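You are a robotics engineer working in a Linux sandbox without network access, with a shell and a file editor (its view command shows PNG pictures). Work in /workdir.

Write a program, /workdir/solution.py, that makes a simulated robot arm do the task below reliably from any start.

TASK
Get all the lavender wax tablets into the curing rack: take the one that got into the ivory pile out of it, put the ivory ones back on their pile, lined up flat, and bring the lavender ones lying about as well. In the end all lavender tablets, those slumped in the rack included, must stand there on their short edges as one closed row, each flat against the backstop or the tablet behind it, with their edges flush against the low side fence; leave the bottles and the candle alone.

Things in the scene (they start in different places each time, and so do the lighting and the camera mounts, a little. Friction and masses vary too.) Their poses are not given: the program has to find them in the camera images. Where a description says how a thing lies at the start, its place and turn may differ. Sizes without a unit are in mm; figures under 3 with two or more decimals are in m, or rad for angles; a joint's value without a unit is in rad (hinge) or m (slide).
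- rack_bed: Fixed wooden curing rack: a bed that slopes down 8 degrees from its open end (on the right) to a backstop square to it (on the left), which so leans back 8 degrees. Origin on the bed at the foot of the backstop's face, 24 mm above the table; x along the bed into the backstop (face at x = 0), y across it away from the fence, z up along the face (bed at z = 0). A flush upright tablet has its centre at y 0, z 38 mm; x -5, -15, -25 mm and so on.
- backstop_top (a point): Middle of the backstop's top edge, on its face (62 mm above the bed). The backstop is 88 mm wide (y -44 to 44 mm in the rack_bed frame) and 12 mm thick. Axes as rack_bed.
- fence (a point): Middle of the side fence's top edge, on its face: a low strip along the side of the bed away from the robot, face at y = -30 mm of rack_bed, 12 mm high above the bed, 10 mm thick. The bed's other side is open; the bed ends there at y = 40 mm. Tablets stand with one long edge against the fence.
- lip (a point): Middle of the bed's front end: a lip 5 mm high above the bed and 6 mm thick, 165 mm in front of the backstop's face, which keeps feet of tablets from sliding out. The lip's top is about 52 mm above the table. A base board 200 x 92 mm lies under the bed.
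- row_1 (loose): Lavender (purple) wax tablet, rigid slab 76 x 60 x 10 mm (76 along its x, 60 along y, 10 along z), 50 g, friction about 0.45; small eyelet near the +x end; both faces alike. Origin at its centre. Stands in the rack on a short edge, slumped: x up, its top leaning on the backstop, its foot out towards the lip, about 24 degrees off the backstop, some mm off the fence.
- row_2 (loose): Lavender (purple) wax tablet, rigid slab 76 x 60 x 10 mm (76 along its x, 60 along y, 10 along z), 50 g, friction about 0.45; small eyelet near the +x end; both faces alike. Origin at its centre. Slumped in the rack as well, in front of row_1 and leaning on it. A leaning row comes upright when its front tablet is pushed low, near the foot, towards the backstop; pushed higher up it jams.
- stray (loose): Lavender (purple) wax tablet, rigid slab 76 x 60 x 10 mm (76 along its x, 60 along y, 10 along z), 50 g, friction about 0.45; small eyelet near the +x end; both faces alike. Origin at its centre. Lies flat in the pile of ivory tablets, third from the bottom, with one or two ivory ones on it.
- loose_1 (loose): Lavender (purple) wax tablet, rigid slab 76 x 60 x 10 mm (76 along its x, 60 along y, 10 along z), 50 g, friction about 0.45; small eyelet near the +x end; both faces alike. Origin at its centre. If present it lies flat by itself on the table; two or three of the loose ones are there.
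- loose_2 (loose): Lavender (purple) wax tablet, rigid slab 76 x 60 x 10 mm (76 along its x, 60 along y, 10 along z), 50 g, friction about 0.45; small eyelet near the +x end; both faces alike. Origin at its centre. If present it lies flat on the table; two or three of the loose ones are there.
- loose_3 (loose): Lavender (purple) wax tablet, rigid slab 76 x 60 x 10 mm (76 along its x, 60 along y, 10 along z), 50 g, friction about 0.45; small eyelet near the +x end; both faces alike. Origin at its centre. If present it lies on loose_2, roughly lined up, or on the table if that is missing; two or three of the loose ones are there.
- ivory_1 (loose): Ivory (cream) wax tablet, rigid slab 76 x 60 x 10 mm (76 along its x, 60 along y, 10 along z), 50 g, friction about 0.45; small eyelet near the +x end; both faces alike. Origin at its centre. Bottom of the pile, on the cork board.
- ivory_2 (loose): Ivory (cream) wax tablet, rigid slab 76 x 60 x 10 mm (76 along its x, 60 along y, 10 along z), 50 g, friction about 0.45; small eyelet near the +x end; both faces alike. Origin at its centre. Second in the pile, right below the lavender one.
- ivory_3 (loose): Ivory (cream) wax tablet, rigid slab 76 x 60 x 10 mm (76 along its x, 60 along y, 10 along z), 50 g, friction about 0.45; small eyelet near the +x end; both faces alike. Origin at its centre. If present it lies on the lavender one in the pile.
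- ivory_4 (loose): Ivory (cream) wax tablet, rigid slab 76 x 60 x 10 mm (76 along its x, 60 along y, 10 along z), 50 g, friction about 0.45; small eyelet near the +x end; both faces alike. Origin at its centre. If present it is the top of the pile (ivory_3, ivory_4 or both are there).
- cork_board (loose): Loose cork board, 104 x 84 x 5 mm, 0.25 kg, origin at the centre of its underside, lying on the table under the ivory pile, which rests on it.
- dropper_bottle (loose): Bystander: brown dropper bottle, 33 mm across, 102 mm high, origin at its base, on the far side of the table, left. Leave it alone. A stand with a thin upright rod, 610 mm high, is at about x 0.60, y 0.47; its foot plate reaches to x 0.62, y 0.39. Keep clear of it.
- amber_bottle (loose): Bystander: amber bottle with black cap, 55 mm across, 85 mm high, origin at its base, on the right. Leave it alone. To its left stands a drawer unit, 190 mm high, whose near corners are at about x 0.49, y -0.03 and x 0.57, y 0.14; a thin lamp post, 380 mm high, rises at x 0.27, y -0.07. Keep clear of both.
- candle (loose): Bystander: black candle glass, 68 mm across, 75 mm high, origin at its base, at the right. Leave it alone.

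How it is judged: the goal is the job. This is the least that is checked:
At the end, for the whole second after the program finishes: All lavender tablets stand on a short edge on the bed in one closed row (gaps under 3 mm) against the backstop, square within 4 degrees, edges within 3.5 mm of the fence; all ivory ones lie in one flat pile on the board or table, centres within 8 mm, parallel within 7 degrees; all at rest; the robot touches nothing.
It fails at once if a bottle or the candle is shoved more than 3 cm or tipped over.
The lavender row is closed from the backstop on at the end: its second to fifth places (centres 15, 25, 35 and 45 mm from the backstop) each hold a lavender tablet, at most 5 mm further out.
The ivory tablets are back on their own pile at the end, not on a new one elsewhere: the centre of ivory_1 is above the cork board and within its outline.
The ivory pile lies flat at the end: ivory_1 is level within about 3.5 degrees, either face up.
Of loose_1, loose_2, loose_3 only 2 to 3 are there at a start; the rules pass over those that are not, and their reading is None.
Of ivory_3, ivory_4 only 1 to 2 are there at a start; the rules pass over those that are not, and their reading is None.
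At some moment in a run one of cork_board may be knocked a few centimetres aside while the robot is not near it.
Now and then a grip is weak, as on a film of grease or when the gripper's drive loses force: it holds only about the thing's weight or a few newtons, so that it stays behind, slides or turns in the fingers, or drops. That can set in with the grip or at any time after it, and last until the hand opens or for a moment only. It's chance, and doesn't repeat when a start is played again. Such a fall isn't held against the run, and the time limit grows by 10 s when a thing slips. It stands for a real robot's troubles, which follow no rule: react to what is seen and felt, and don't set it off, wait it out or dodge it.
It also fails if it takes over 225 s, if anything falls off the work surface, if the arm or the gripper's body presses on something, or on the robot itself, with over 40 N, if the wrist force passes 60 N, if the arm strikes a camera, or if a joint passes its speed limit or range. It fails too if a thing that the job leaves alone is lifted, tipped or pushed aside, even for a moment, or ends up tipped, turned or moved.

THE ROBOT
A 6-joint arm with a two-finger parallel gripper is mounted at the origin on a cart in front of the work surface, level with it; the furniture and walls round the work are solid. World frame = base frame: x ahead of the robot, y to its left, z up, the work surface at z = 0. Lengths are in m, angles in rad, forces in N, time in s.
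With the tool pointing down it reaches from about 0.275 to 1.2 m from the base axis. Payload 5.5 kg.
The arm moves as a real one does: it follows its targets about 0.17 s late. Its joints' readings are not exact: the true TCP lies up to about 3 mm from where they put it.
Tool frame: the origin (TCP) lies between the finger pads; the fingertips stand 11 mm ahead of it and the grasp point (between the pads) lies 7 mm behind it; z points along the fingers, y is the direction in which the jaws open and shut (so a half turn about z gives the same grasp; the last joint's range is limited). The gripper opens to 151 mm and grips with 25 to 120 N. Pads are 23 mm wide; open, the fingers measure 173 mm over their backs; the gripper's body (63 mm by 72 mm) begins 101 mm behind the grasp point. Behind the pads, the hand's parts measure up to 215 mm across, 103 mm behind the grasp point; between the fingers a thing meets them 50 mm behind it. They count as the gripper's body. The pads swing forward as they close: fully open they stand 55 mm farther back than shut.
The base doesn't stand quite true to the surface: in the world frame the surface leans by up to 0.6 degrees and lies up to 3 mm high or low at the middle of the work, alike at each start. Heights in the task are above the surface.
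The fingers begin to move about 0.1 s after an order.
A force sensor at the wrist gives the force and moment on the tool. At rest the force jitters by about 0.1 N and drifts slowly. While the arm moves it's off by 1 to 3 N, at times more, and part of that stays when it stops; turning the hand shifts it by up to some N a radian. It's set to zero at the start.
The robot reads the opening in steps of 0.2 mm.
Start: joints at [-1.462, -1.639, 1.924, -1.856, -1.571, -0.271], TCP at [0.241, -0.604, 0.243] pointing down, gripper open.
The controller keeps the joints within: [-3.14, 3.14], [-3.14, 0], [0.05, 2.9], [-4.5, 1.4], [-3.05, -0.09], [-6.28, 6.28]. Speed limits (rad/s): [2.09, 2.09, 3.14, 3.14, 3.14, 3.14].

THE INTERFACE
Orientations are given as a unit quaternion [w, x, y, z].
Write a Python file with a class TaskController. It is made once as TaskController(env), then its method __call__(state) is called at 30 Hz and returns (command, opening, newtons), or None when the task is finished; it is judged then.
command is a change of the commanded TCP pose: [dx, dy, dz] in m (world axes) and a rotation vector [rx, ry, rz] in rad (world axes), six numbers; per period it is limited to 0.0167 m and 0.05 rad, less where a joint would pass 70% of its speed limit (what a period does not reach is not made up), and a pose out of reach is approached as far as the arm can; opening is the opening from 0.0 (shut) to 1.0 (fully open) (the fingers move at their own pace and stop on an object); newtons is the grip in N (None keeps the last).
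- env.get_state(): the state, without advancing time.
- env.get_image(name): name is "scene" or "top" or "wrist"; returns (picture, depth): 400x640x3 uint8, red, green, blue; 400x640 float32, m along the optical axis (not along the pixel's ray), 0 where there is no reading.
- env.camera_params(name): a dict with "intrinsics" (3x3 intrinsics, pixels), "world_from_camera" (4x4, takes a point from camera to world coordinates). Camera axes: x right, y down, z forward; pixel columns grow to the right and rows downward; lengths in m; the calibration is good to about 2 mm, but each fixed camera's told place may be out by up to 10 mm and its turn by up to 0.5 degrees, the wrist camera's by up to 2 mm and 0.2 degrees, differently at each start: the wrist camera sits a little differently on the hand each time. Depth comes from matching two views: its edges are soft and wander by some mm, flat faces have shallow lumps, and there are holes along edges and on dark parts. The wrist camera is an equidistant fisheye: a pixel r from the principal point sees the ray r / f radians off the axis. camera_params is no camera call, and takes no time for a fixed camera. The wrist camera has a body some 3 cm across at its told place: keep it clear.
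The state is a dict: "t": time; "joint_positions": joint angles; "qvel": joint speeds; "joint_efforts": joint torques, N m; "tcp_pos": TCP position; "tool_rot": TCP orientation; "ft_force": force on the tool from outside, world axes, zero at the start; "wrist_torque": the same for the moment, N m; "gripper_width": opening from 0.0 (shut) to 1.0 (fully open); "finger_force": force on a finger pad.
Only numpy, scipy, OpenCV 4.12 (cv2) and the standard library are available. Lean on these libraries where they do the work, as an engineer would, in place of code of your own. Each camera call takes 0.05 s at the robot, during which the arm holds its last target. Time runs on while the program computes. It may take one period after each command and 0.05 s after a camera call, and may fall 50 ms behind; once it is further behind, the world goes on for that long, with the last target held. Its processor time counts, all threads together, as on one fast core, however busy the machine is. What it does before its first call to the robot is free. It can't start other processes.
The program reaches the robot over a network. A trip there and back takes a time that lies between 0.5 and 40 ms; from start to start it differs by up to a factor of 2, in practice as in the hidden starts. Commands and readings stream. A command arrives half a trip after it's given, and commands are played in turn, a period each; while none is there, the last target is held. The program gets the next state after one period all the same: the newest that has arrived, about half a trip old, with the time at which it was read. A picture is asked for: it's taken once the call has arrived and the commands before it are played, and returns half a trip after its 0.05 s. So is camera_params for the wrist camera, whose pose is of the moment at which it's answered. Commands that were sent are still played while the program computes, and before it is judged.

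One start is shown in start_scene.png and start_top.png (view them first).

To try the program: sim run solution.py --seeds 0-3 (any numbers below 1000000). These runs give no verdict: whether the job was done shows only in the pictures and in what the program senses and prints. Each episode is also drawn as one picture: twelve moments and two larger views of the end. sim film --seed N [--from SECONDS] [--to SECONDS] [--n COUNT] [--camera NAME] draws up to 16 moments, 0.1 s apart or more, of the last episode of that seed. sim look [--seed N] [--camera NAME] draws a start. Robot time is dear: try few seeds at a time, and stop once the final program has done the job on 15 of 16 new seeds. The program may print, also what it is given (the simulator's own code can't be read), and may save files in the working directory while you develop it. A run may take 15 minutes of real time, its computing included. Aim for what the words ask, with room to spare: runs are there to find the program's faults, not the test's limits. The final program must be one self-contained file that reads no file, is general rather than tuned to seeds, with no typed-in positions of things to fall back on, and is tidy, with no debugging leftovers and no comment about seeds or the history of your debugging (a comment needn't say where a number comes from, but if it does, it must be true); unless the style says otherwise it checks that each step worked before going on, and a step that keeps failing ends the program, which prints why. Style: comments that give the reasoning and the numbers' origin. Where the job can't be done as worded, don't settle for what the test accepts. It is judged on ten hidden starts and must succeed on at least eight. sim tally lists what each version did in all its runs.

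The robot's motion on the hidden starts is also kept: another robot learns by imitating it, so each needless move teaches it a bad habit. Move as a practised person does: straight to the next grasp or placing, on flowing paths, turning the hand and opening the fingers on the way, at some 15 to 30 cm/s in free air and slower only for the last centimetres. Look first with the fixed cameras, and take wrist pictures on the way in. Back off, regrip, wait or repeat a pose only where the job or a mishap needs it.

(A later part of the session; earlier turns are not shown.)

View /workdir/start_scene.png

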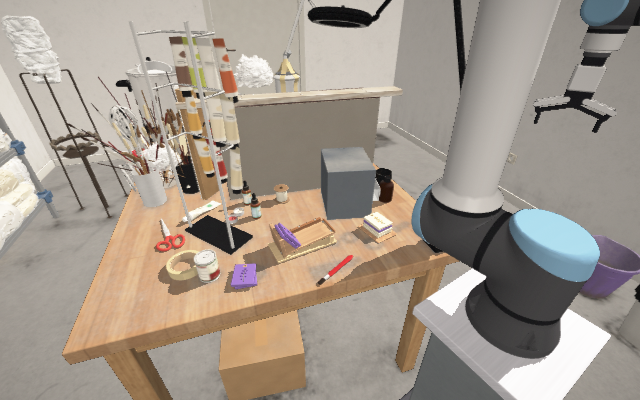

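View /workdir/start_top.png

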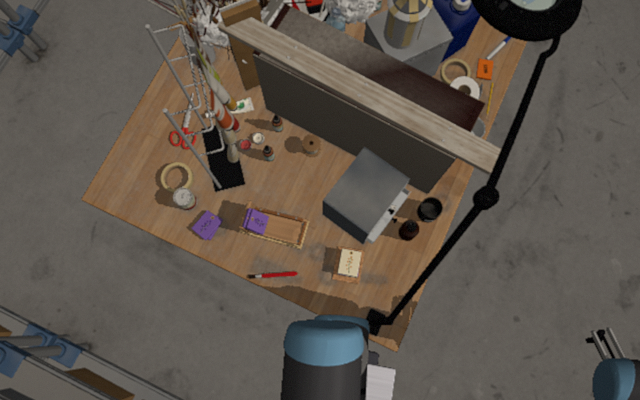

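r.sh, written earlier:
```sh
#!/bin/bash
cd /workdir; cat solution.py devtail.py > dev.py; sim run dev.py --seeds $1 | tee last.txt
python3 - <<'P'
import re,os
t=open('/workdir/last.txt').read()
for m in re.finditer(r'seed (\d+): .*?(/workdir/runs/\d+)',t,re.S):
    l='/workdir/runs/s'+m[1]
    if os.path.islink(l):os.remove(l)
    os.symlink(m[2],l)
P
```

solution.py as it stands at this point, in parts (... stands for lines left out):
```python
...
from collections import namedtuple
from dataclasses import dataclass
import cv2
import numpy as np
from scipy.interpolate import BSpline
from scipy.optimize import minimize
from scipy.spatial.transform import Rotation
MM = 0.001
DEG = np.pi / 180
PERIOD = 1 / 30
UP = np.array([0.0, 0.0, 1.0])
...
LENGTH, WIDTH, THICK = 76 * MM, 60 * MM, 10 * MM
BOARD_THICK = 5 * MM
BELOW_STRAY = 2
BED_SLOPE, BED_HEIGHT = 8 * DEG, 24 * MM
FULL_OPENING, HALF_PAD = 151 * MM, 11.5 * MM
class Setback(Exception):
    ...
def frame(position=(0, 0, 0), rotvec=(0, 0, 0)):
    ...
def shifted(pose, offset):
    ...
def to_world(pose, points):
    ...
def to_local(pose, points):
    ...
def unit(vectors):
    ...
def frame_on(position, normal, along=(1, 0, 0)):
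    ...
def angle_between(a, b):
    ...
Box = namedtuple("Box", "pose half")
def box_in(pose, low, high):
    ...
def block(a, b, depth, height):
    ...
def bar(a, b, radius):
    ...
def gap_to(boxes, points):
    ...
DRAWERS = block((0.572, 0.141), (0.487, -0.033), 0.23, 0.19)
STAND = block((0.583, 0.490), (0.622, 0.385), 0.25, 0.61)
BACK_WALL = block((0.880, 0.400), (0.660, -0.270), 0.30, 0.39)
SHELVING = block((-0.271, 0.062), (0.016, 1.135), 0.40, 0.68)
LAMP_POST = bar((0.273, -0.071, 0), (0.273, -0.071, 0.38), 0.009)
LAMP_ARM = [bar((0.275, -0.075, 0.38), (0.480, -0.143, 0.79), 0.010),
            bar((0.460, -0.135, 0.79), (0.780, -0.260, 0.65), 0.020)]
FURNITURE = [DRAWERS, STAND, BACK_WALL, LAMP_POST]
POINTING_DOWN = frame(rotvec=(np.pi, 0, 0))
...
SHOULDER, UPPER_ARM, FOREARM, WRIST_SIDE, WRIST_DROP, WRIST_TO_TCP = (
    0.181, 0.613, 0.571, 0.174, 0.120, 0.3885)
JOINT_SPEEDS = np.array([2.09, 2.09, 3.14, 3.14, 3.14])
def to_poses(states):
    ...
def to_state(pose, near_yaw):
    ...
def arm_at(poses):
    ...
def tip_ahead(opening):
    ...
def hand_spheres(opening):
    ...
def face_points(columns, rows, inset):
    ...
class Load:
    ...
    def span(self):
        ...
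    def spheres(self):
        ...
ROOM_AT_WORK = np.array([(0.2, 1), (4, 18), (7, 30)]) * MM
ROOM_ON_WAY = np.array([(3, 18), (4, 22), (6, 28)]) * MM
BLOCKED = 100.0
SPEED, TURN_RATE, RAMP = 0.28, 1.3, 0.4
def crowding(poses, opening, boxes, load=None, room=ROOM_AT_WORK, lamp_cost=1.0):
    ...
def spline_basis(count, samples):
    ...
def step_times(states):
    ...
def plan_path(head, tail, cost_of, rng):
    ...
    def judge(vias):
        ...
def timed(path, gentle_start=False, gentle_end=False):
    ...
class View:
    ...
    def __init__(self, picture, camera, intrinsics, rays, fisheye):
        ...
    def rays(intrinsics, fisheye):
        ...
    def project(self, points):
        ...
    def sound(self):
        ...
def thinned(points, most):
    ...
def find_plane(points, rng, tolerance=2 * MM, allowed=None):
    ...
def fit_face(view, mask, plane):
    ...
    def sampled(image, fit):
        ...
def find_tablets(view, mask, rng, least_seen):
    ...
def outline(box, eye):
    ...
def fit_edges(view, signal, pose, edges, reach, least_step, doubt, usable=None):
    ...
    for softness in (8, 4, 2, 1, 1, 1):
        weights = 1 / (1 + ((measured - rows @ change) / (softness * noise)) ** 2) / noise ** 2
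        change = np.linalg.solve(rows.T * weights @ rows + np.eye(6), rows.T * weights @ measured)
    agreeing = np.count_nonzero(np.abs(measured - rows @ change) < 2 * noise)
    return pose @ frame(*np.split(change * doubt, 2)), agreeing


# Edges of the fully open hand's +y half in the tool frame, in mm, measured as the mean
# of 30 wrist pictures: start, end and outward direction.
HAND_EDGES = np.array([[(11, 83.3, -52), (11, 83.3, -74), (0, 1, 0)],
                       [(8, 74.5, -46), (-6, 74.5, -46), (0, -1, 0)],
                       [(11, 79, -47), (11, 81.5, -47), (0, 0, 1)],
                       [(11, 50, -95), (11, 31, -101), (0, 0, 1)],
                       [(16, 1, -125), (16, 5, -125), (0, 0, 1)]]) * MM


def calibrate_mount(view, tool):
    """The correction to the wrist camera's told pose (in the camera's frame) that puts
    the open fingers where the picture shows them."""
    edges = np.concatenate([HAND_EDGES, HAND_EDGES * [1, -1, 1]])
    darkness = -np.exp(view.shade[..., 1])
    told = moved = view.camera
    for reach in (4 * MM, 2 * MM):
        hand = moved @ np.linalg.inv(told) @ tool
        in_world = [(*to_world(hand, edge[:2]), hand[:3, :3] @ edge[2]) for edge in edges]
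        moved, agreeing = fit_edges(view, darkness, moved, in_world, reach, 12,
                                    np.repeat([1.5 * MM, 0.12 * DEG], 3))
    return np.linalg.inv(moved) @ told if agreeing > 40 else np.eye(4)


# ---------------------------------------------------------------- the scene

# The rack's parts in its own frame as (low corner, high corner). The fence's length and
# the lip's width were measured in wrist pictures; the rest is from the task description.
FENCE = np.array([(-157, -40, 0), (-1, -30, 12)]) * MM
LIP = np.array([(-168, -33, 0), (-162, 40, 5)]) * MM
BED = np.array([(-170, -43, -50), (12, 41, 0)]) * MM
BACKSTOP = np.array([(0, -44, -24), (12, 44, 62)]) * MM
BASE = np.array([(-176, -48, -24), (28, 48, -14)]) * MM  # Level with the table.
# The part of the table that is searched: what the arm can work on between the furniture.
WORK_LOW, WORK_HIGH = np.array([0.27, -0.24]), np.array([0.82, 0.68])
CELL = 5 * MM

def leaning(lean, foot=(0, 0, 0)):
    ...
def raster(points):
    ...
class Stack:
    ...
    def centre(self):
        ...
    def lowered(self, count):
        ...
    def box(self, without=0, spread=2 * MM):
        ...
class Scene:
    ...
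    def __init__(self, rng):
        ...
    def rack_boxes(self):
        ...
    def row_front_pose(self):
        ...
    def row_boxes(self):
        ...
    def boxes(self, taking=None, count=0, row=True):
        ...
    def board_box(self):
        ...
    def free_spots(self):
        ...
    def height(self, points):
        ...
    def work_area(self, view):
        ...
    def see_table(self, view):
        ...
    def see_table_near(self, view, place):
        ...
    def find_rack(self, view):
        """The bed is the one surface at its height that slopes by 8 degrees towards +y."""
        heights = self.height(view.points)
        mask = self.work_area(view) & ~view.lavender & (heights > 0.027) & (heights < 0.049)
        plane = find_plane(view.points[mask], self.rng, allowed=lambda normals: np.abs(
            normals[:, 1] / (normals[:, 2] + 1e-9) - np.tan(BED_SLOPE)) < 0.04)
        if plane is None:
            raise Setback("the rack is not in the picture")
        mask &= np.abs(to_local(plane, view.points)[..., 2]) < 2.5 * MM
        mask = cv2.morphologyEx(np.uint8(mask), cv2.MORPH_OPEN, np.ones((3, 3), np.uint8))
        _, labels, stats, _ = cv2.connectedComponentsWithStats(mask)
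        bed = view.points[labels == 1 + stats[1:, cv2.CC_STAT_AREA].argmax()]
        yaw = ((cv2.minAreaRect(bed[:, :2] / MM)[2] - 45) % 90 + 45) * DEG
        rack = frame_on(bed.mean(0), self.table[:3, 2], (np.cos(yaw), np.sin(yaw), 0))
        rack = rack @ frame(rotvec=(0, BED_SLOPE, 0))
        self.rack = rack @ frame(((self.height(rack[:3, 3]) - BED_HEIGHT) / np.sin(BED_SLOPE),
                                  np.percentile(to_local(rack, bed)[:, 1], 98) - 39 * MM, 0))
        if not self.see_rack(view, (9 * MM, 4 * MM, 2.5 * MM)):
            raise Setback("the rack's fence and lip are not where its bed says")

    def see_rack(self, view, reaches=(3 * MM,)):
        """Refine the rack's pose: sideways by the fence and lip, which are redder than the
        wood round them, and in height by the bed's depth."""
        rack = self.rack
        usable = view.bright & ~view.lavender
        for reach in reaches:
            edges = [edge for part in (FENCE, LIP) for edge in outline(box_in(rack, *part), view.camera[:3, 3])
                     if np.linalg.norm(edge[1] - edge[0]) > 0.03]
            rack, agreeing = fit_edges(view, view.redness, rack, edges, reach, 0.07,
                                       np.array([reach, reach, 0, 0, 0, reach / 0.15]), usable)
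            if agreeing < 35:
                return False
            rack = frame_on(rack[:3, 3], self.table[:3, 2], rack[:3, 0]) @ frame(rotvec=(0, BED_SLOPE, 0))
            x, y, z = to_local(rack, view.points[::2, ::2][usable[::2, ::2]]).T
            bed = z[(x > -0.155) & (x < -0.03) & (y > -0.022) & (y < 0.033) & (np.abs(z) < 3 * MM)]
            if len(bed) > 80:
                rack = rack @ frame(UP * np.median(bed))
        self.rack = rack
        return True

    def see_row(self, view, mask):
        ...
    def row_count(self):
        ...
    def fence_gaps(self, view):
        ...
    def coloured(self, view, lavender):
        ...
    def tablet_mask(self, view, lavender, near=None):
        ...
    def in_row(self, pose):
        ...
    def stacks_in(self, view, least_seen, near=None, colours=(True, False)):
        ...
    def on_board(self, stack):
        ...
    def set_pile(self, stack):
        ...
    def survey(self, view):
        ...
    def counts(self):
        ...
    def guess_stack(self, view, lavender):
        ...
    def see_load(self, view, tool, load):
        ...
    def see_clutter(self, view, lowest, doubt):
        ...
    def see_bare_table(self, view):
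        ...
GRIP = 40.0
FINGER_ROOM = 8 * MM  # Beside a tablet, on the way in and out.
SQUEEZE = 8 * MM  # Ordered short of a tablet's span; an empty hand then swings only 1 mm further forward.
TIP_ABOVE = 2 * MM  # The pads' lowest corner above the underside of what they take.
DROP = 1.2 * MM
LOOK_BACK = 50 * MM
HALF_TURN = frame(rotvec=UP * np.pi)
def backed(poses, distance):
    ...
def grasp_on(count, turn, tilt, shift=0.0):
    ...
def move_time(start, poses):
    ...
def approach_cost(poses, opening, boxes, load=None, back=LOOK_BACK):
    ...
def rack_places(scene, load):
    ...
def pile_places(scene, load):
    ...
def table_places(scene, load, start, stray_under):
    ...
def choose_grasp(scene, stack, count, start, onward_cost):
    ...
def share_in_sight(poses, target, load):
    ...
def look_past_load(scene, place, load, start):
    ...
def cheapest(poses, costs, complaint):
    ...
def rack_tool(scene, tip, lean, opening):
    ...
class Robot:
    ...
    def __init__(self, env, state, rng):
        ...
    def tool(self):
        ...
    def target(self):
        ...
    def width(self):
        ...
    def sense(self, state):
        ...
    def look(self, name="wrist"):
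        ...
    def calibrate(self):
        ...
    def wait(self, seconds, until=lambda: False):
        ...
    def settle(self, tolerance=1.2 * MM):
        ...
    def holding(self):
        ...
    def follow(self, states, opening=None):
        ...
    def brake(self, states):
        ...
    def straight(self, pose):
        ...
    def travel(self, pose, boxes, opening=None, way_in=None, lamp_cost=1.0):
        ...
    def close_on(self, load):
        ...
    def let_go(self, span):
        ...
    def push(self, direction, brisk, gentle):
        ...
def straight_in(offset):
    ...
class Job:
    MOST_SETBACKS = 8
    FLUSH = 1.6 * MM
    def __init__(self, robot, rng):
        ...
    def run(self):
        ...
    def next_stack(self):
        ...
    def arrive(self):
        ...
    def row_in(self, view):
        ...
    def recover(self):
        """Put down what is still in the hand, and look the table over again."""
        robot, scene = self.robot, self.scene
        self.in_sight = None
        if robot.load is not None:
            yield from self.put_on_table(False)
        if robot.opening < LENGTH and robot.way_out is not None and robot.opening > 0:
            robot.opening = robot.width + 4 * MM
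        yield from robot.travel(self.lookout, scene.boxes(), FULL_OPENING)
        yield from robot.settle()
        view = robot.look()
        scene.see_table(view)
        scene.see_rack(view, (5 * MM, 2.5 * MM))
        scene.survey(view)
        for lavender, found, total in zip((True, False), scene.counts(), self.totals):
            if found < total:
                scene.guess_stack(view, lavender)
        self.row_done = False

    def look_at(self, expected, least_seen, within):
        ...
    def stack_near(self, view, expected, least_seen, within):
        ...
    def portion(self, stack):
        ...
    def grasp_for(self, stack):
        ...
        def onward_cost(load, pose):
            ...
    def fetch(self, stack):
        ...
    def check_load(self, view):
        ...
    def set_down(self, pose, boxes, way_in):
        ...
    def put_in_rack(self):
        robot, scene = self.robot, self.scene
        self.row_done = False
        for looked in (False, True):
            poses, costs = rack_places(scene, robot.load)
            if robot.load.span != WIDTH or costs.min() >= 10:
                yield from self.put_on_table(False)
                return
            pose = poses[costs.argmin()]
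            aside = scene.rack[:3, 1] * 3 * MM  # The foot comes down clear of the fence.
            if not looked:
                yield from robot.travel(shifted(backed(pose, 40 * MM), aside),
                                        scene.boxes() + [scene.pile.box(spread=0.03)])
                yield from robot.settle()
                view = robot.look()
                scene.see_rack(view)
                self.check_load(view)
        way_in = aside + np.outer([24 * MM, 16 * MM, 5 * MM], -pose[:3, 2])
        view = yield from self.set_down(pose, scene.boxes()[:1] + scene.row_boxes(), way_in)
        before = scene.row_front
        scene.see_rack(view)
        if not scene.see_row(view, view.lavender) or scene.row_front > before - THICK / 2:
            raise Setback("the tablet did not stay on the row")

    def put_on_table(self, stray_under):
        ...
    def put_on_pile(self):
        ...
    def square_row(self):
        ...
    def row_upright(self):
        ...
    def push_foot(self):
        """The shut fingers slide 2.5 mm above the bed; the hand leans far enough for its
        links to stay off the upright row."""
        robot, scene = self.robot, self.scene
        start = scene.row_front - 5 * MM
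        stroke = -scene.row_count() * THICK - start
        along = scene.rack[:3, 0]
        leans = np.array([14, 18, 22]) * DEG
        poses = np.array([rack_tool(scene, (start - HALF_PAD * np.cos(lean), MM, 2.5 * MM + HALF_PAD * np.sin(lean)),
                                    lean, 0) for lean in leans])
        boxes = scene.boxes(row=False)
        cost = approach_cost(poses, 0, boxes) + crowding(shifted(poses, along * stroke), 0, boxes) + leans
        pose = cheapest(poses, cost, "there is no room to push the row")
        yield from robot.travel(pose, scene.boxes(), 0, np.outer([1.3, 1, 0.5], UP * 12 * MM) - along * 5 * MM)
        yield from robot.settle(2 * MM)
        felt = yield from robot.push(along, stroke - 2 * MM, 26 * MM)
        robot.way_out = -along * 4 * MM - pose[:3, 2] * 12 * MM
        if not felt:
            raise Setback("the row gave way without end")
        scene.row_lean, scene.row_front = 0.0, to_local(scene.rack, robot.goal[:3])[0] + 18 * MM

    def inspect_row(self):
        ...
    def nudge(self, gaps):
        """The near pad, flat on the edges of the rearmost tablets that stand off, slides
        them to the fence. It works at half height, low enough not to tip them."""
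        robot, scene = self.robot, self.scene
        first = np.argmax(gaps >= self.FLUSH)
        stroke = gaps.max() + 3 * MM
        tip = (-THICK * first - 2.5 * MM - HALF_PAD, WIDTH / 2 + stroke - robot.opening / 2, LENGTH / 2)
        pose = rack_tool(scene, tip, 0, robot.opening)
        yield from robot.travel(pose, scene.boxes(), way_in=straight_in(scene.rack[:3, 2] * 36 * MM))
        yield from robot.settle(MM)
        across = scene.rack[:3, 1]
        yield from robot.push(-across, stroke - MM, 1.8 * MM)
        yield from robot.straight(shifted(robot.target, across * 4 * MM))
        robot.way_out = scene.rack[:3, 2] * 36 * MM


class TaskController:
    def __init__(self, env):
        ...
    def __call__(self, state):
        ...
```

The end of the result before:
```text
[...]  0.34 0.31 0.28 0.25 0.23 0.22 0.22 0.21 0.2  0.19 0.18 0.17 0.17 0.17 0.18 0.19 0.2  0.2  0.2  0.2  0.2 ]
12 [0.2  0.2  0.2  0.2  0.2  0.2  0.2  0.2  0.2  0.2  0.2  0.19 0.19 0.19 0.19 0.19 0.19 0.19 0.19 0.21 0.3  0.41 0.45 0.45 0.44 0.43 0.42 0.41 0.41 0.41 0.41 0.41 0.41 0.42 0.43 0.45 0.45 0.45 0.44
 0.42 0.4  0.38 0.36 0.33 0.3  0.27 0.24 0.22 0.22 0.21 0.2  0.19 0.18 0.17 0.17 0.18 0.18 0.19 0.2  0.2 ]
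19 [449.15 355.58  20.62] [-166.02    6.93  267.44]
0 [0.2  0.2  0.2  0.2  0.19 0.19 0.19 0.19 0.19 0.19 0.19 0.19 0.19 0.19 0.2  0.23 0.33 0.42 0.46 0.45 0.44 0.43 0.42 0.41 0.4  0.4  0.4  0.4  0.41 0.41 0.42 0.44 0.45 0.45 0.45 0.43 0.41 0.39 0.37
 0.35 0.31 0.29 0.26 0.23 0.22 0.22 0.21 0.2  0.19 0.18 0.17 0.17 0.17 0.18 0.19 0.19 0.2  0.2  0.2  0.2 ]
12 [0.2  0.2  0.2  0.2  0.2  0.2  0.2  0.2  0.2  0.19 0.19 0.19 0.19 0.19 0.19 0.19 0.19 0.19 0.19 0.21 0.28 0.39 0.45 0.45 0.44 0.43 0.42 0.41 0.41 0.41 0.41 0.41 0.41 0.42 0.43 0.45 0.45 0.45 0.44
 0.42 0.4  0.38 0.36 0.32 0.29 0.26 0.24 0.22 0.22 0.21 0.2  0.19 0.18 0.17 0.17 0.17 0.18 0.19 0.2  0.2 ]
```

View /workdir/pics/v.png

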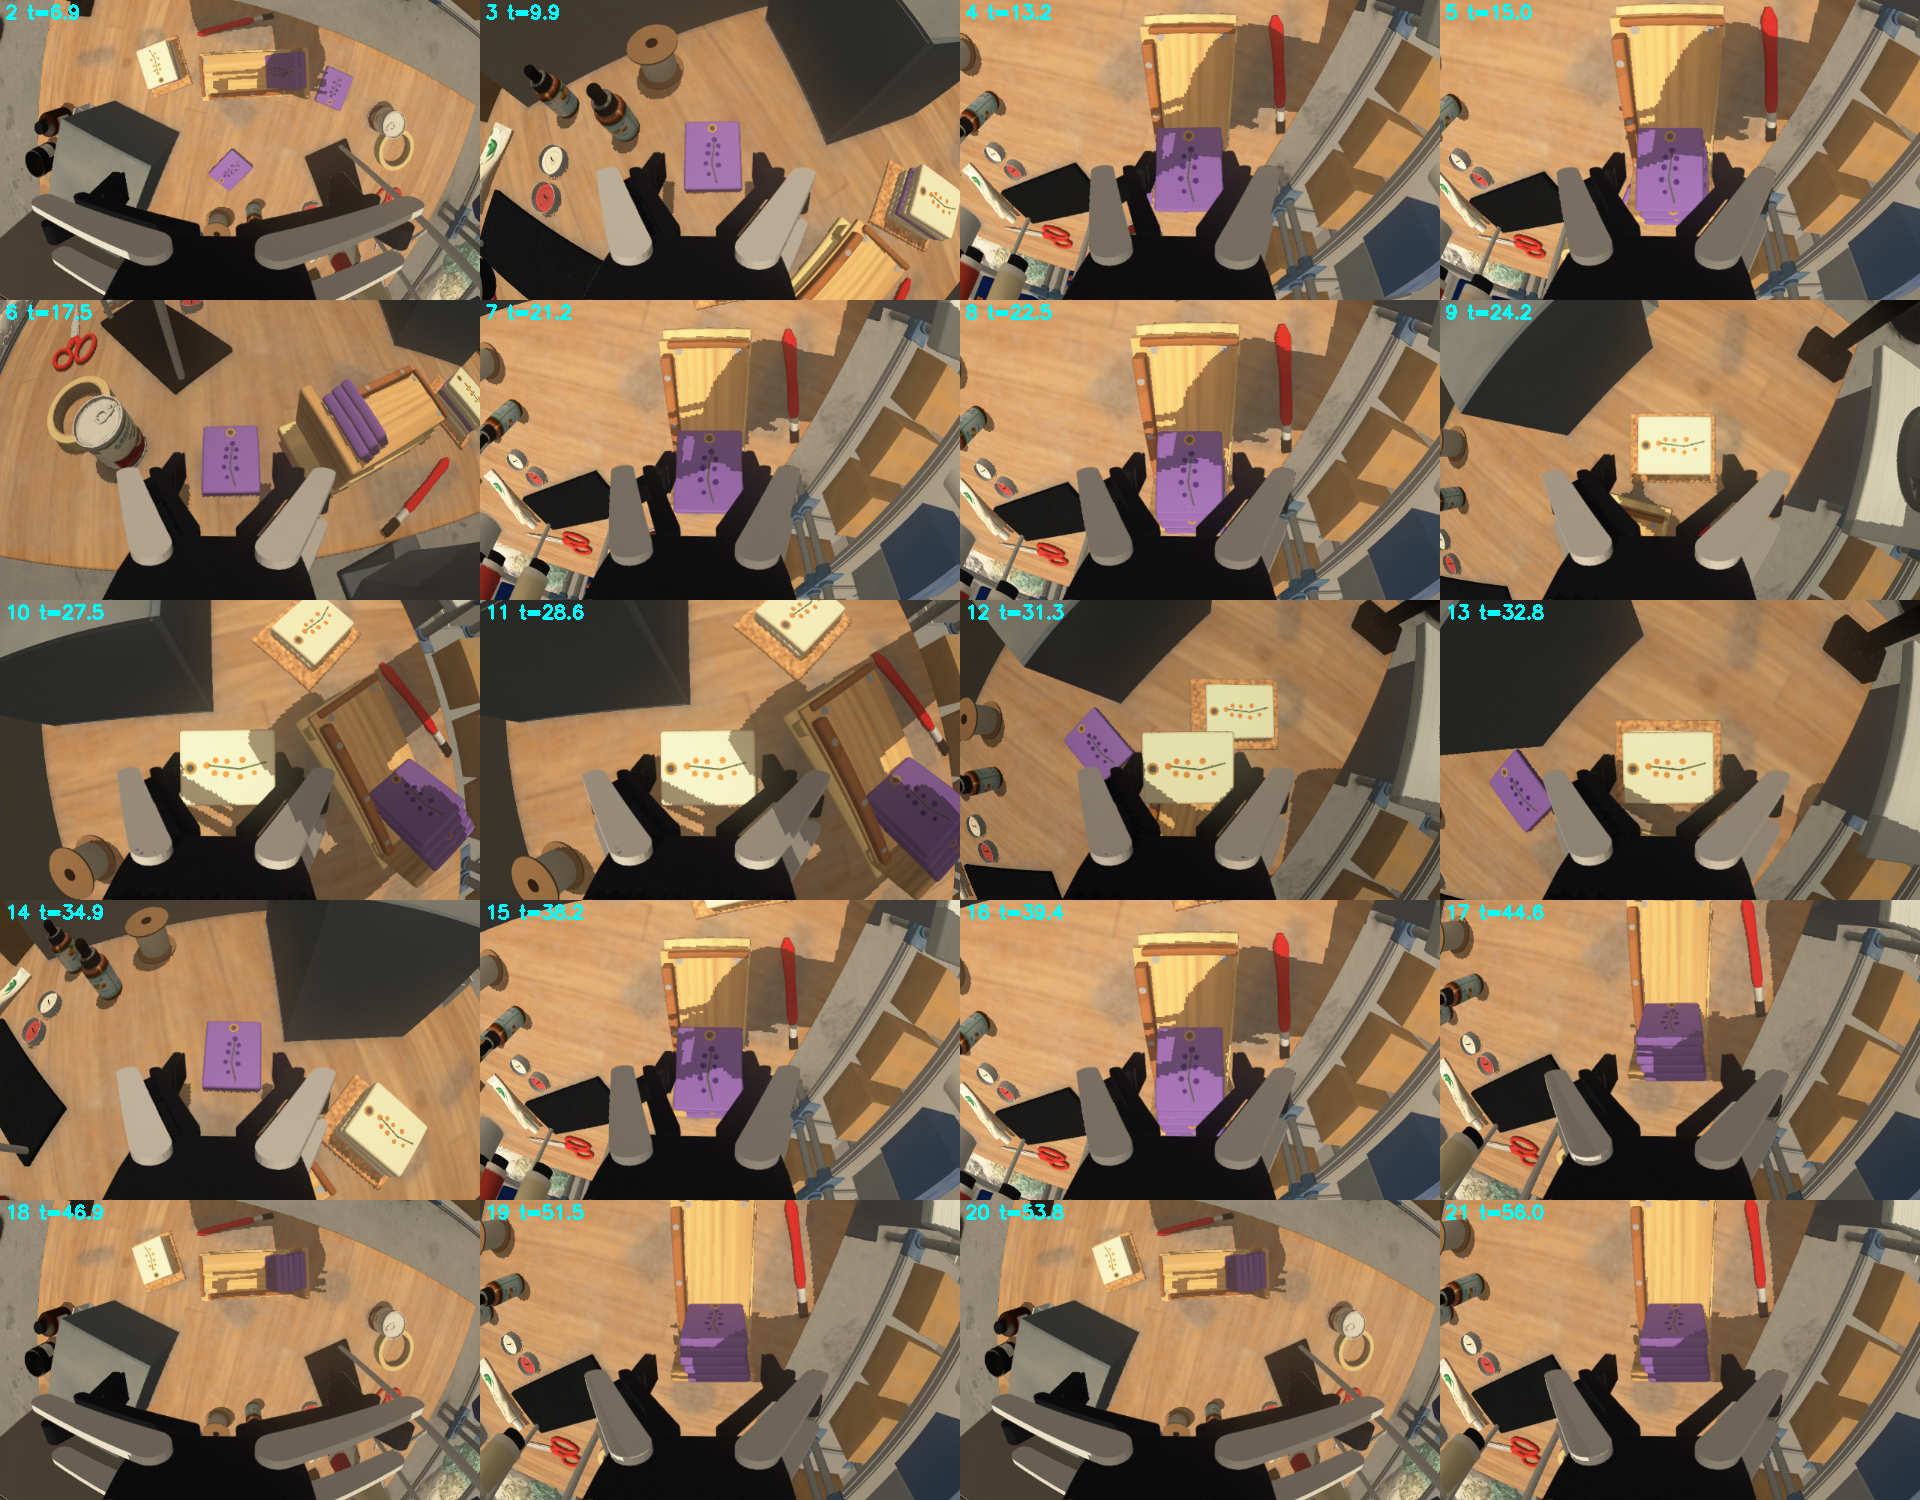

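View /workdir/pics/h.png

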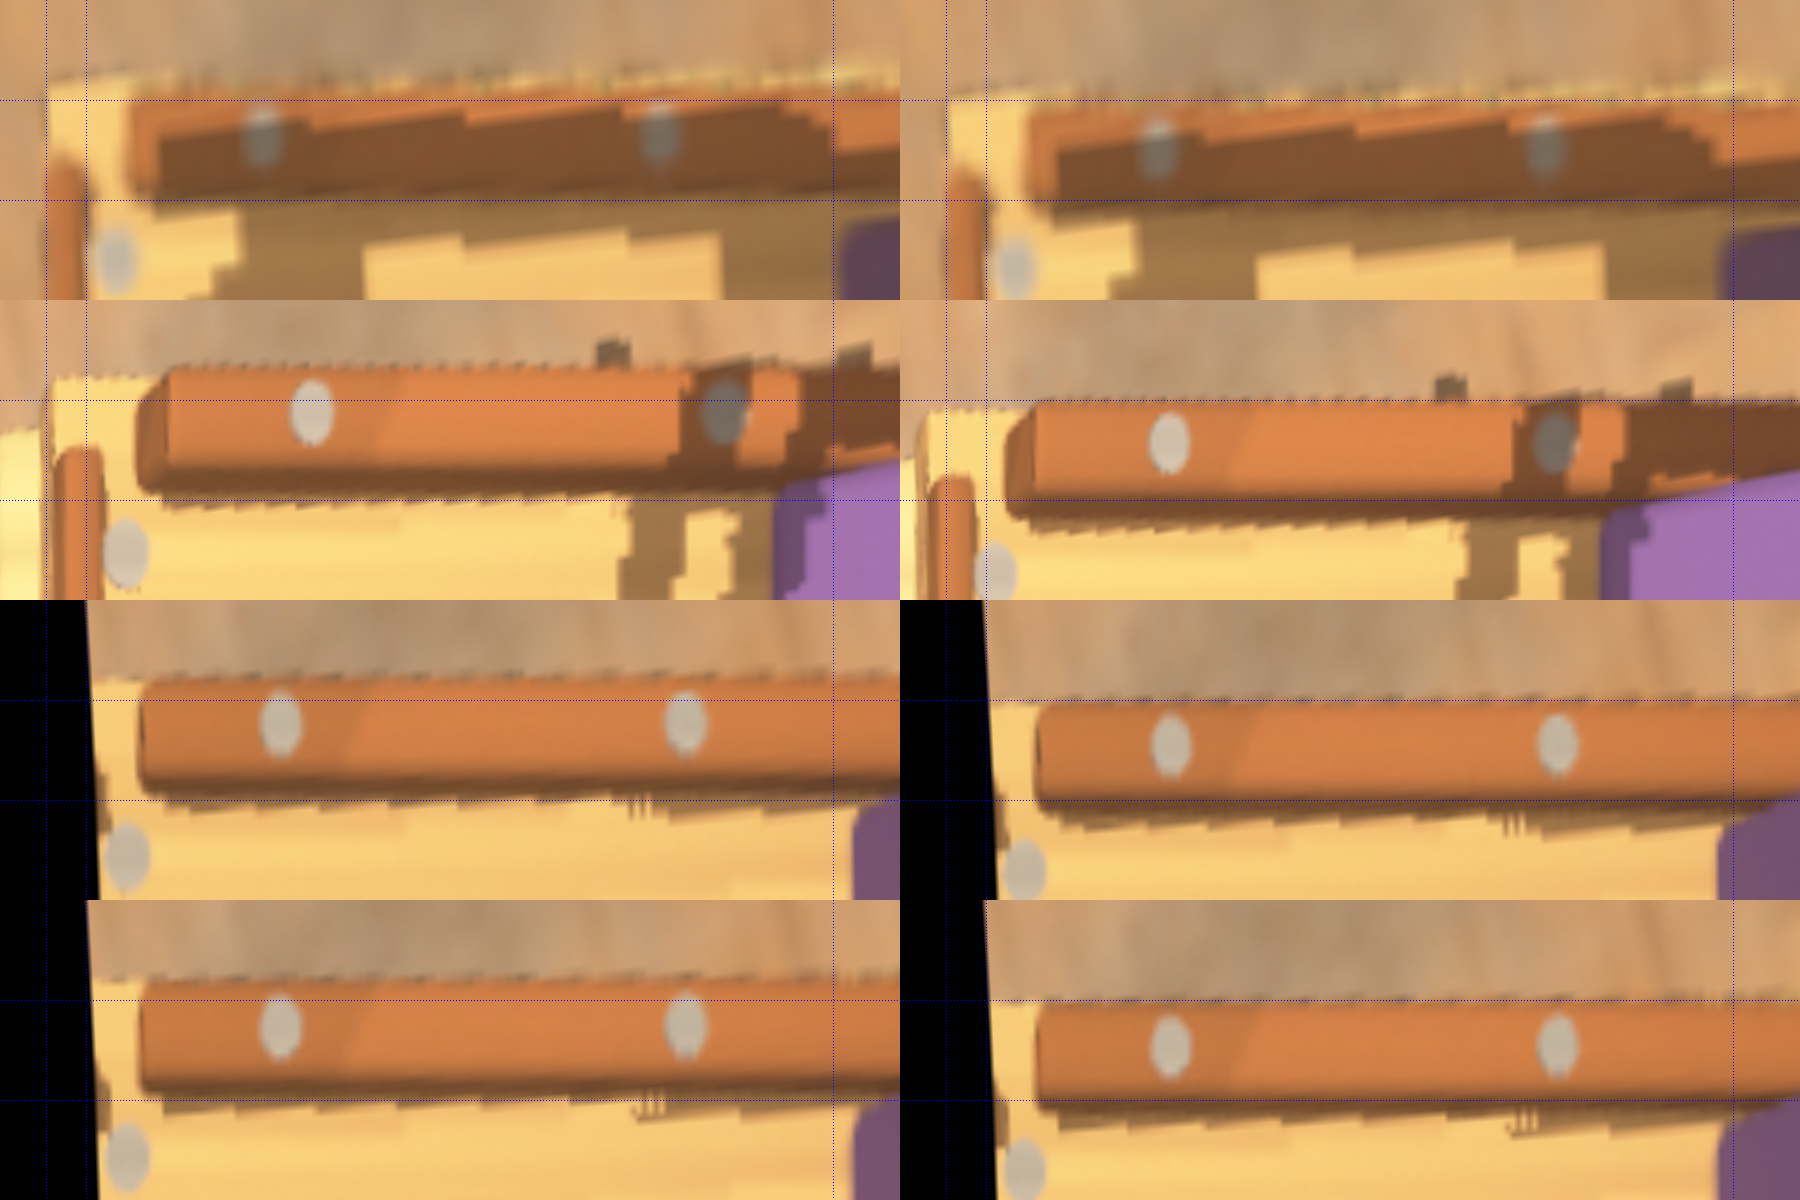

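```bash
cd /workdir; cat > extail.py <<'E'

def _run(self):
    yield from self.arrive()
    robot,scene=self.robot,self.scene
    s=max(scene.loose,key=lambda s:s.centre[0]-s.centre[1]);c=s.centre
    print('mount',np.round(robot.mount[:3,3]*1e3,2),np.round(Rotation.from_matrix(robot.mount[:3,:3]).as_rotvec()/DEG,2))
    for z,yaws in((.25,(-180,-90,0)),(.07,(0,-90,-180))):
        P=[];A=[]
        for yaw in yaws:
            pose=to_poses(np.array([min(c[0],.61),np.clip(c[1],.25,.27),z,0,0,yaw*DEG]))
            yield from robot.travel(pose,scene.boxes(),.09);yield from robot.wait(.6)
            v=robot.look();r=self.stack_near(v,s,.5,.03)
            if r is not None:
                P.append(r.centre*1e3);A.append(np.c_[np.eye(2),pose[:2,:2]])
        P=np.array(P);x,res=np.linalg.lstsq(np.vstack(A),P[:,:2].ravel(),rcond=None)[:2];print(z,len(P),'tool err',x[2:].round(2),res,P.round(1).tolist())
Job.run=_run
E
cat solution.py devtail.py extail.py > e5.py; sim run e5.py --seeds 1-4
```

```text
seed 1: ran (21.07 s, 0.05 s of it while the program computed)
  peaks (forces smoothed over 0.04 s; joint_speed as a share of its limit): {'wrist_N': 1.45, 'joint_speed': 0.41}
  printed:
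    /workdir/runs/106837
    mount [1.67 0.24 0.05] [0.09 0.05 0.1 ]
    0.25 3 tool err [-1.04  0.1 ] [0.07826303] [[654.0, 239.3, 1.0], [653.0, 240.0, 1.1], [651.8, 238.9, 1.3]]
    0.07 3 tool err [-1.11  0.2 ] [0.03696048] [[651.1, 238.7, 1.2], [651.8, 240.1, 1.1], [653.2, 239.0, 1.1]]
seed 2: ran (16.2 s)
  peaks (forces smoothed over 0.04 s; joint_speed as a share of its limit): {'wrist_N': 1.43, 'joint_speed': 0.41}
  printed:
    /workdir/runs/130680
    mount [ 0.15 -0.41 -0.83] [ 0.05 -0.03 -0.13]
    0.25 3 tool err [-1.48  0.58] [1.44923054] [[504.9, 450.2, 7.6], [502.1, 452.3, 7.5], [502.5, 449.7, 7.4]]
    Traceback (most recent call last):
      File "/workdir/e5.py", line 1634, in __call__
        try: r=_TC.__call__(self,state)
               ~~~~~~~~~~~~^^^^^^^^^^^^
      File "/workdir/e5.py", line 1590, in __call__
        next(self.steps)
        ~~~~^^^^^^^^^^^^
      File "/workdir/e5.py", line 1657, in _run
        yield from robot.travel(pose,scene.boxes(),.09);yield from robot.wait(.6)
        ^^^^^^^^^^^^^^^^^^^^^^^^^^^^^^^^^^^^^^^^^^^^^^^
      File "/workdir/e5.py", line 1148, in travel
        path = plan_path(np.array(head), np.array(tail), lambda poses: crowding(
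      File "/workdir/e5.py", line 1615, in g
        t=_tm.process_time();r=f(*a,**k);_say(name,'[%dms]'%((_tm.process_time()-t)*1e3),show(a,r));return r
                               ~^^^^^^^^
      File "/workdir/e5.py", line 320, in plan_path
        raise Setback("found no free path")
    program.Setback: found no free path
seed 3: ran (20.33 s, 0.11 s of it while the program computed)
  peaks (forces smoothed over 0.04 s; joint_speed as a share of its limit): {'wrist_N': 1.36, 'joint_speed': 0.41}
  printed:
    /workdir/runs/119821
    mount [0.5  0.81 0.65] [ 0.05 -0.01 -0.03]
    0.25 3 tool err [-2.3  -0.56] [0.03790798] [[607.6, 279.6, -2.3], [605.8, 282.7, -2.1], [603.1, 280.8, -2.1]]
    0.07 3 tool err [-1.88 -0.14] [0.19845876] [[602.9, 280.1, -1.1], [604.5, 282.1, -1.2], [606.4, 279.6, -1.0]]
seed 4: ran (20.13 s, 0.05 s of it while the program computed)
  peaks (forces smoothed over 0.04 s; joint_speed as a share of its limit): {'wrist_N': 1.34, 'joint_speed': 0.41}
  printed:
    /workdir/runs/113747
    mount [ 0.44  1.85 -1.5 ] [0.11 0.01 0.1 ]
    0.25 3 tool err [-0.65 -0.07] [0.02992973] [[655.1, 243.8, 2.2], [654.3, 244.5, 2.3], [653.7, 244.1, 2.2]]
    0.07 3 tool err [-1.1   0.07] [0.09890108] [[652.2, 243.4, 1.8], [653.3, 244.9, 1.9], [654.2, 243.6, 1.8]]
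seed 1 drawn, picture: /workdir/pics/film_41_1.png
seed 2 drawn, picture: /workdir/pics/film_41_2.png
seed 3 drawn, picture: /workdir/pics/film_41_3.png
seed 4 drawn, picture: /workdir/pics/film_41_4.png
4 run
```

```bash
cd /workdir; python3 - <<'E'
s=open('solution.py').read()
a=s.index("# Edges of the fully open hand");b=s.index("def calibrate_mount")
s=s[:a]+'''# Edges of the fully open hand's +y half in the tool frame, in mm: start, end and outward
# direction. Measured in the mean of 30 wrist pictures, with x set so that a tablet stays
# put in the world while the hand turns above it.
HAND_EDGES = np.array([[(12.3, 83.3, -52), (12.3, 83.3, -74), (0, 1, 0)],
                       [(9.3, 74.5, -46), (-4.7, 74.5, -46), (0, -1, 0)],
                       [(12.3, 79, -47), (12.3, 81.5, -47), (0, 0, 1)],
                       [(12.3, 50, -95), (12.3, 31, -101), (0, 0, 1)],
                       [(17.3, 1, -125), (17.3, 5, -125), (0, 0, 1)]]) * MM


'''+s[b:]
s=s.replace("for reach in (4 * MM, 2 * MM):","for reach in (6 * MM, 2.5 * MM):")
s=s.replace("(-157, -40, 0), (-1, -30, 12)","(-157, -40, 0), (-3, -30, 12)").replace("(-168, -33, 0), (-162, 40, 5)","(-171, -33, 0), (-165, 40, 5)").replace("(-170, -43, -50)","(-172, -43, -50)")
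s=s.replace("reaches=(3 * MM,)","reaches=(6.5 * MM, 3 * MM)").replace("scene.see_rack(view, (5 * MM, 2.5 * MM))","scene.see_rack(view)").replace("(9 * MM, 4 * MM, 2.5 * MM)","(9 * MM, 5 * MM, 3 * MM)")
s=s.replace("robot.travel(pose, scene.boxes(), way_in=straight_in(scene.rack","robot.travel(pose, scene.boxes(row=False), way_in=straight_in(scene.rack")
s=s.replace("-THICK * first - 2.5 * MM - HALF_PAD","-THICK * first - 3.5 * MM - HALF_PAD").replace("stroke - 2 * MM, 26 * MM","stroke - 4 * MM, 28 * MM")
open('solution.py','w').write(s)
E
wc -l solution.py; ./r.sh 0-3; for s in 0 1 2 3; do echo == $s; grep -E "push|gaps|see_row|Setback|choose|slid" runs/s$s/ev.txt | cut -c1-200; done
```

```text
1596 solution.py
seed 0: stopped at 27.47 s: the force at the wrist passed 60 N (27.47 s, 0.26 s of it while the program computed)
  peaks (forces smoothed over 0.04 s; joint_speed as a share of its limit): {'wrist_N': 68.44, 'joint_speed': 0.43}
  printed:
    /workdir/runs/124737
seed 1: ran (49.78 s, 0.15 s of it while the program computed)
  peaks (forces smoothed over 0.04 s; joint_speed as a share of its limit): {'wrist_N': 11.22, 'joint_speed': 0.43}
  printed:
    /workdir/runs/106837
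    Done.
seed 2: stopped at 40.69 s: the force at the wrist passed 60 N (40.69 s, 0.24 s of it while the program computed)
  peaks (forces smoothed over 0.04 s; joint_speed as a share of its limit): {'wrist_N': 81.44, 'joint_speed': 0.52}
  printed:
    /workdir/runs/130680
seed 3: ran (66.33 s, 0.31 s of it while the program computed)
  peaks (forces smoothed over 0.04 s; joint_speed as a share of its limit): {'wrist_N': 15.41, 'joint_speed': 0.4}
  printed:
    /workdir/runs/119821
    Setback at 60 s: the hand met something.
    Setback at 60 s: the hand met something.
    Done.
seed 0 drawn, picture: /workdir/pics/film_45_0.png
seed 1 drawn, picture: /workdir/pics/film_45_1.png
seed 2 drawn, picture: /workdir/pics/film_45_2.png
seed 3 drawn, picture: /workdir/pics/film_45_3.png
4 run
== 0
5.6 see_row [11ms] (True, 27.1, -56.3, 2)
5.6 choose_grasp [347ms] (([-5.8, 0.0, 4.7], 25.0, 1, 0.06), [-16.8, 18.8, -139.1])
7.5 choose_grasp [238ms] (([-4.5, -0.0, 4.7], 20.0, 1, 0.06), [-13.8, 14.8, -138.1])
11.9 see_row [7ms] (True, 34.1, -77.5, 3)
11.9 choose_grasp [127ms] (([-15.8, 0.0, 0.6], 20.0, 1, 0.06), [-19.2, 6.8, -110.1])
13.8 choose_grasp [123ms] (([3.4, 0.0, 10.5], 30.0, 1, 0.06), [-29.2, 8.2, -106.1])
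18.3 see_row [11ms] (True, 35.0, -92.4, 4)
18.3 choose_grasp [389ms] (([-5.8, 0.0, 4.7], 25.0, 1, 0.06), [-17.1, 18.5, -138.1])
20.4 choose_grasp [247ms] (([-3.2, 0.0, 4.5], 15.0, 1, 0.06), [-12.1, 9.3, -128.5])
24.8 see_row [11ms] (True, 40.1, -113.7, 4)
24.8 choose_grasp [91ms] (([-3.0, 0.0, -12.8], -30.0, 3, 0.06), [26.2, 13.9, -62.4])
== 1
6.9 see_row [7ms] (True, 26.5, -56.5, 2)
6.9 choose_grasp [462ms] (([-8.2, 0.0, 4.0], 35.0, 1, 0.06), [-24.5, -25.3, -43.8])
9.9 choose_grasp [356ms] (([-8.2, -0.0, 4.0], 35.0, 1, 0.06), [-24.5, -25.3, -43.9])
14.4 see_row [11ms] (True, 29.3, -70.3, 3)
14.4 choose_grasp [304ms] (([-9.2, -0.0, 3.4], 40.0, 1, 0.06), [-14.0, -37.6, -20.1])
16.9 choose_grasp [285ms] (([-9.2, 0.0, 3.4], 40.0, 1, 0.06), [-13.3, -37.9, -19.0])
21.8 see_row [11ms] (True, 31.1, -84.6, 4)
21.8 choose_grasp [100ms] (([2.3, 0.0, -17.8], 20.0, 3, 0.076), [-19.3, -5.9, -72.9])
23.6 choose_grasp [95ms] (([2.3, 0.0, -17.8], 20.0, 3, 0.076), [-19.4, -5.7, -73.5])
28.1 choose_grasp [137ms] (([-0.7, 0.0, -8.9], 15.0, 2, 0.076), [-13.2, 7.5, -120.1])
32.3 choose_grasp [247ms] (([-9.2, 0.0, 3.4], 40.0, 1, 0.06), [-20.2, -34.7, -30.0])
34.4 choose_grasp [197ms] (([-9.2, 0.0, 3.4], 40.0, 1, 0.06), [-21.2, -34.1, -31.6])
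39.0 see_row [7ms] (True, 32.8, -99.0, 5)
42.7 push True brisk 50.0 went 51.8 [0.3, 0.7, 0.6, 0.1, 0.2, 1.1, 1.3, 1.4, 1.0, 2.1, 2.0, 2.2, 1.7, 2.0, 2.2, 1.5, 2.0, 1.9, 1.8, 1.1, 1.2, 1.3, 11.6]
44.2 see_row [7ms] (True, 0.2, -51.3, 5)
44.2 fence_gaps [4ms] [5.2, 4.6, 2.6, 1.0, -0.0]
47.0 push False brisk 7.2 went 8.6 [-0.1, -0.1, 0.4, 1.2, 1.5, 1.3, 1.1, 4.6, 5.4, 6.0, 6.2, 6.0, 6.0, 6.0]
48.4 see_row [11ms] (True, 0.2, -51.4, 5)
48.4 fence_gaps [0ms] [-1.0, -0.8, -1.2, -0.2, -0.0]
== 2
6.6 see_row [7ms] (True, 26.2, -55.2, 2)
6.6 choose_grasp [222ms] (([-17.4, -0.0, -1.5], 30.0, 1, 0.06), [-16.7, -25.2, -33.1])
9.9 choose_grasp [234ms] (([-3.1, 0.0, 10.7], 50.0, 1, 0.06), [-27.9, -41.7, -33.5])
15.0 see_row [8ms] (True, 28.0, -68.6, 3)
15.0 choose_grasp [167ms] (([-3.1, 0.0, 10.7], 50.0, 1, 0.06), [-27.9, -41.7, -33.5])
17.5 choose_grasp [170ms] (([-3.1, 0.0, 10.7], 50.0, 1, 0.06), [-21.9, -45.1, -25.6])
22.8 see_row [11ms] (True, 29.9, -82.8, 4)
22.8 choose_grasp [91ms] (([-3.0, 0.0, -12.8], -30.0, 3, 0.06), [29.5, 3.4, -83.4])
25.3 choose_grasp [85ms] (([-3.0, 0.0, -12.8], -30.0, 3, 0.06), [29.6, 2.7, -84.7])
32.2 choose_grasp [409ms] (([2.0, -0.0, -4.2], -30.0, 2, 0.06), [-14.9, -26.3, 150.9])
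38.0 choose_grasp [405ms] (([-8.2, -0.0, 4.0], 35.0, 1, 0.06), [-17.3, -30.6, -29.1])
== 3
6.1 see_row [6ms] (True, 28.1, -56.8, 2)
6.1 choose_grasp [460ms] (([-8.2, 0.0, 4.0], 35.0, 1, 0.06), [-8.7, -34.1, -13.6])
9.5 choose_grasp [328ms] (([-8.2, -0.0, 4.0], 35.0, 1, 0.06), [-8.9, -34.1, -14.0])
14.1 see_row [11ms] (True, 30.8, -73.1, 3)
14.1 choose_grasp [436ms] (([-8.2, 0.0, 4.0], 35.0, 1, 0.06), [13.4, -32.3, 23.3])
17.2 choose_grasp [239ms] (([-8.2, 0.0, 4.0], 35.0, 1, 0.06), [12.9, -32.5, 22.3])
22.6 see_row [16ms] (True, 34.1, -90.5, 4)
22.6 choose_grasp [87ms] (([-2.0, 0.0, -7.9], 30.0, 2, 0.076), [-29.4, -7.7, -75.5])
24.6 choose_grasp [63ms] (([-2.0, 0.0, -7.9], 30.0, 2, 0.076), [-29.3, -8.0, -74.7])
29.7 choose_grasp [309ms] (([-5.8, 0.0, 1.0], 25.0, 1, 0.076), [-12.9, 21.5, -150.0])
36.8 choose_grasp [371ms] (([-10.1, 0.0, 2.5], 45.0, 1, 0.06), [-39.3, -22.7, -59.8])
41.0 choose_grasp [326ms] (([-10.1, 0.0, 2.5], 45.0, 1, 0.06), [-39.0, -23.2, -59.2])
45.4 see_row [7ms] (True, 36.3, -106.2, 5)
49.2 push True brisk 57.2 went 57.8 [0.5, 0.2, 0.6, 0.4, 0.5, 0.0, 0.9, 1.6, 1.0, 0.8, 0.6, 1.6, 1.1, 1.4, 1.1, 0.9, 0.8, 1.5, 1.1, 1.3, 0.9, 0.6, 1.2, 9.9]
50.8 see_row [7ms] (True, -0.8, -51.1, 5)
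50.8 fence_gaps [0ms] [6.4, 5.0, 3.8, 1.8, 0.6]
52.6 push True brisk 8.4 went 2.4 [0.0, 1.9, 5.4, 6.0]
54.0 see_row [8ms] (True, -0.3, -51.5, 5)
54.0 fence_gaps [0ms] [5.6, 4.8, 3.0, 1.6, 0.6]
55.9 push True brisk 7.6 went 3.8 [0.5, 3.8, 5.1, 5.0]
57.3 see_row [7ms] (True, -0.4, -51.3, 5)
57.3 fence_gaps [0ms] [4.0, 4.0, 2.8, 0.8, 0.4]
60.1 push False brisk 6.0 went 6.6 [0.9, 4.3, 4.6, 5.7, 5.3, 5.5, 7.2, 8.4, 8.7, 8.9, 8.8, 8.7, 8.7]
60.3 Setback at 60 s: the hand met something.
60.4 Setback at 60 s: the hand met something.
62.7 see_row [4ms] (True, 0.7, -52.3, 5)
65.0 see_row [8ms] (True, -0.5, -50.1, 5)
65.0 fence_gaps [3ms] [-0.0, -0.0, 0.2, 0.4, 0.4]
```

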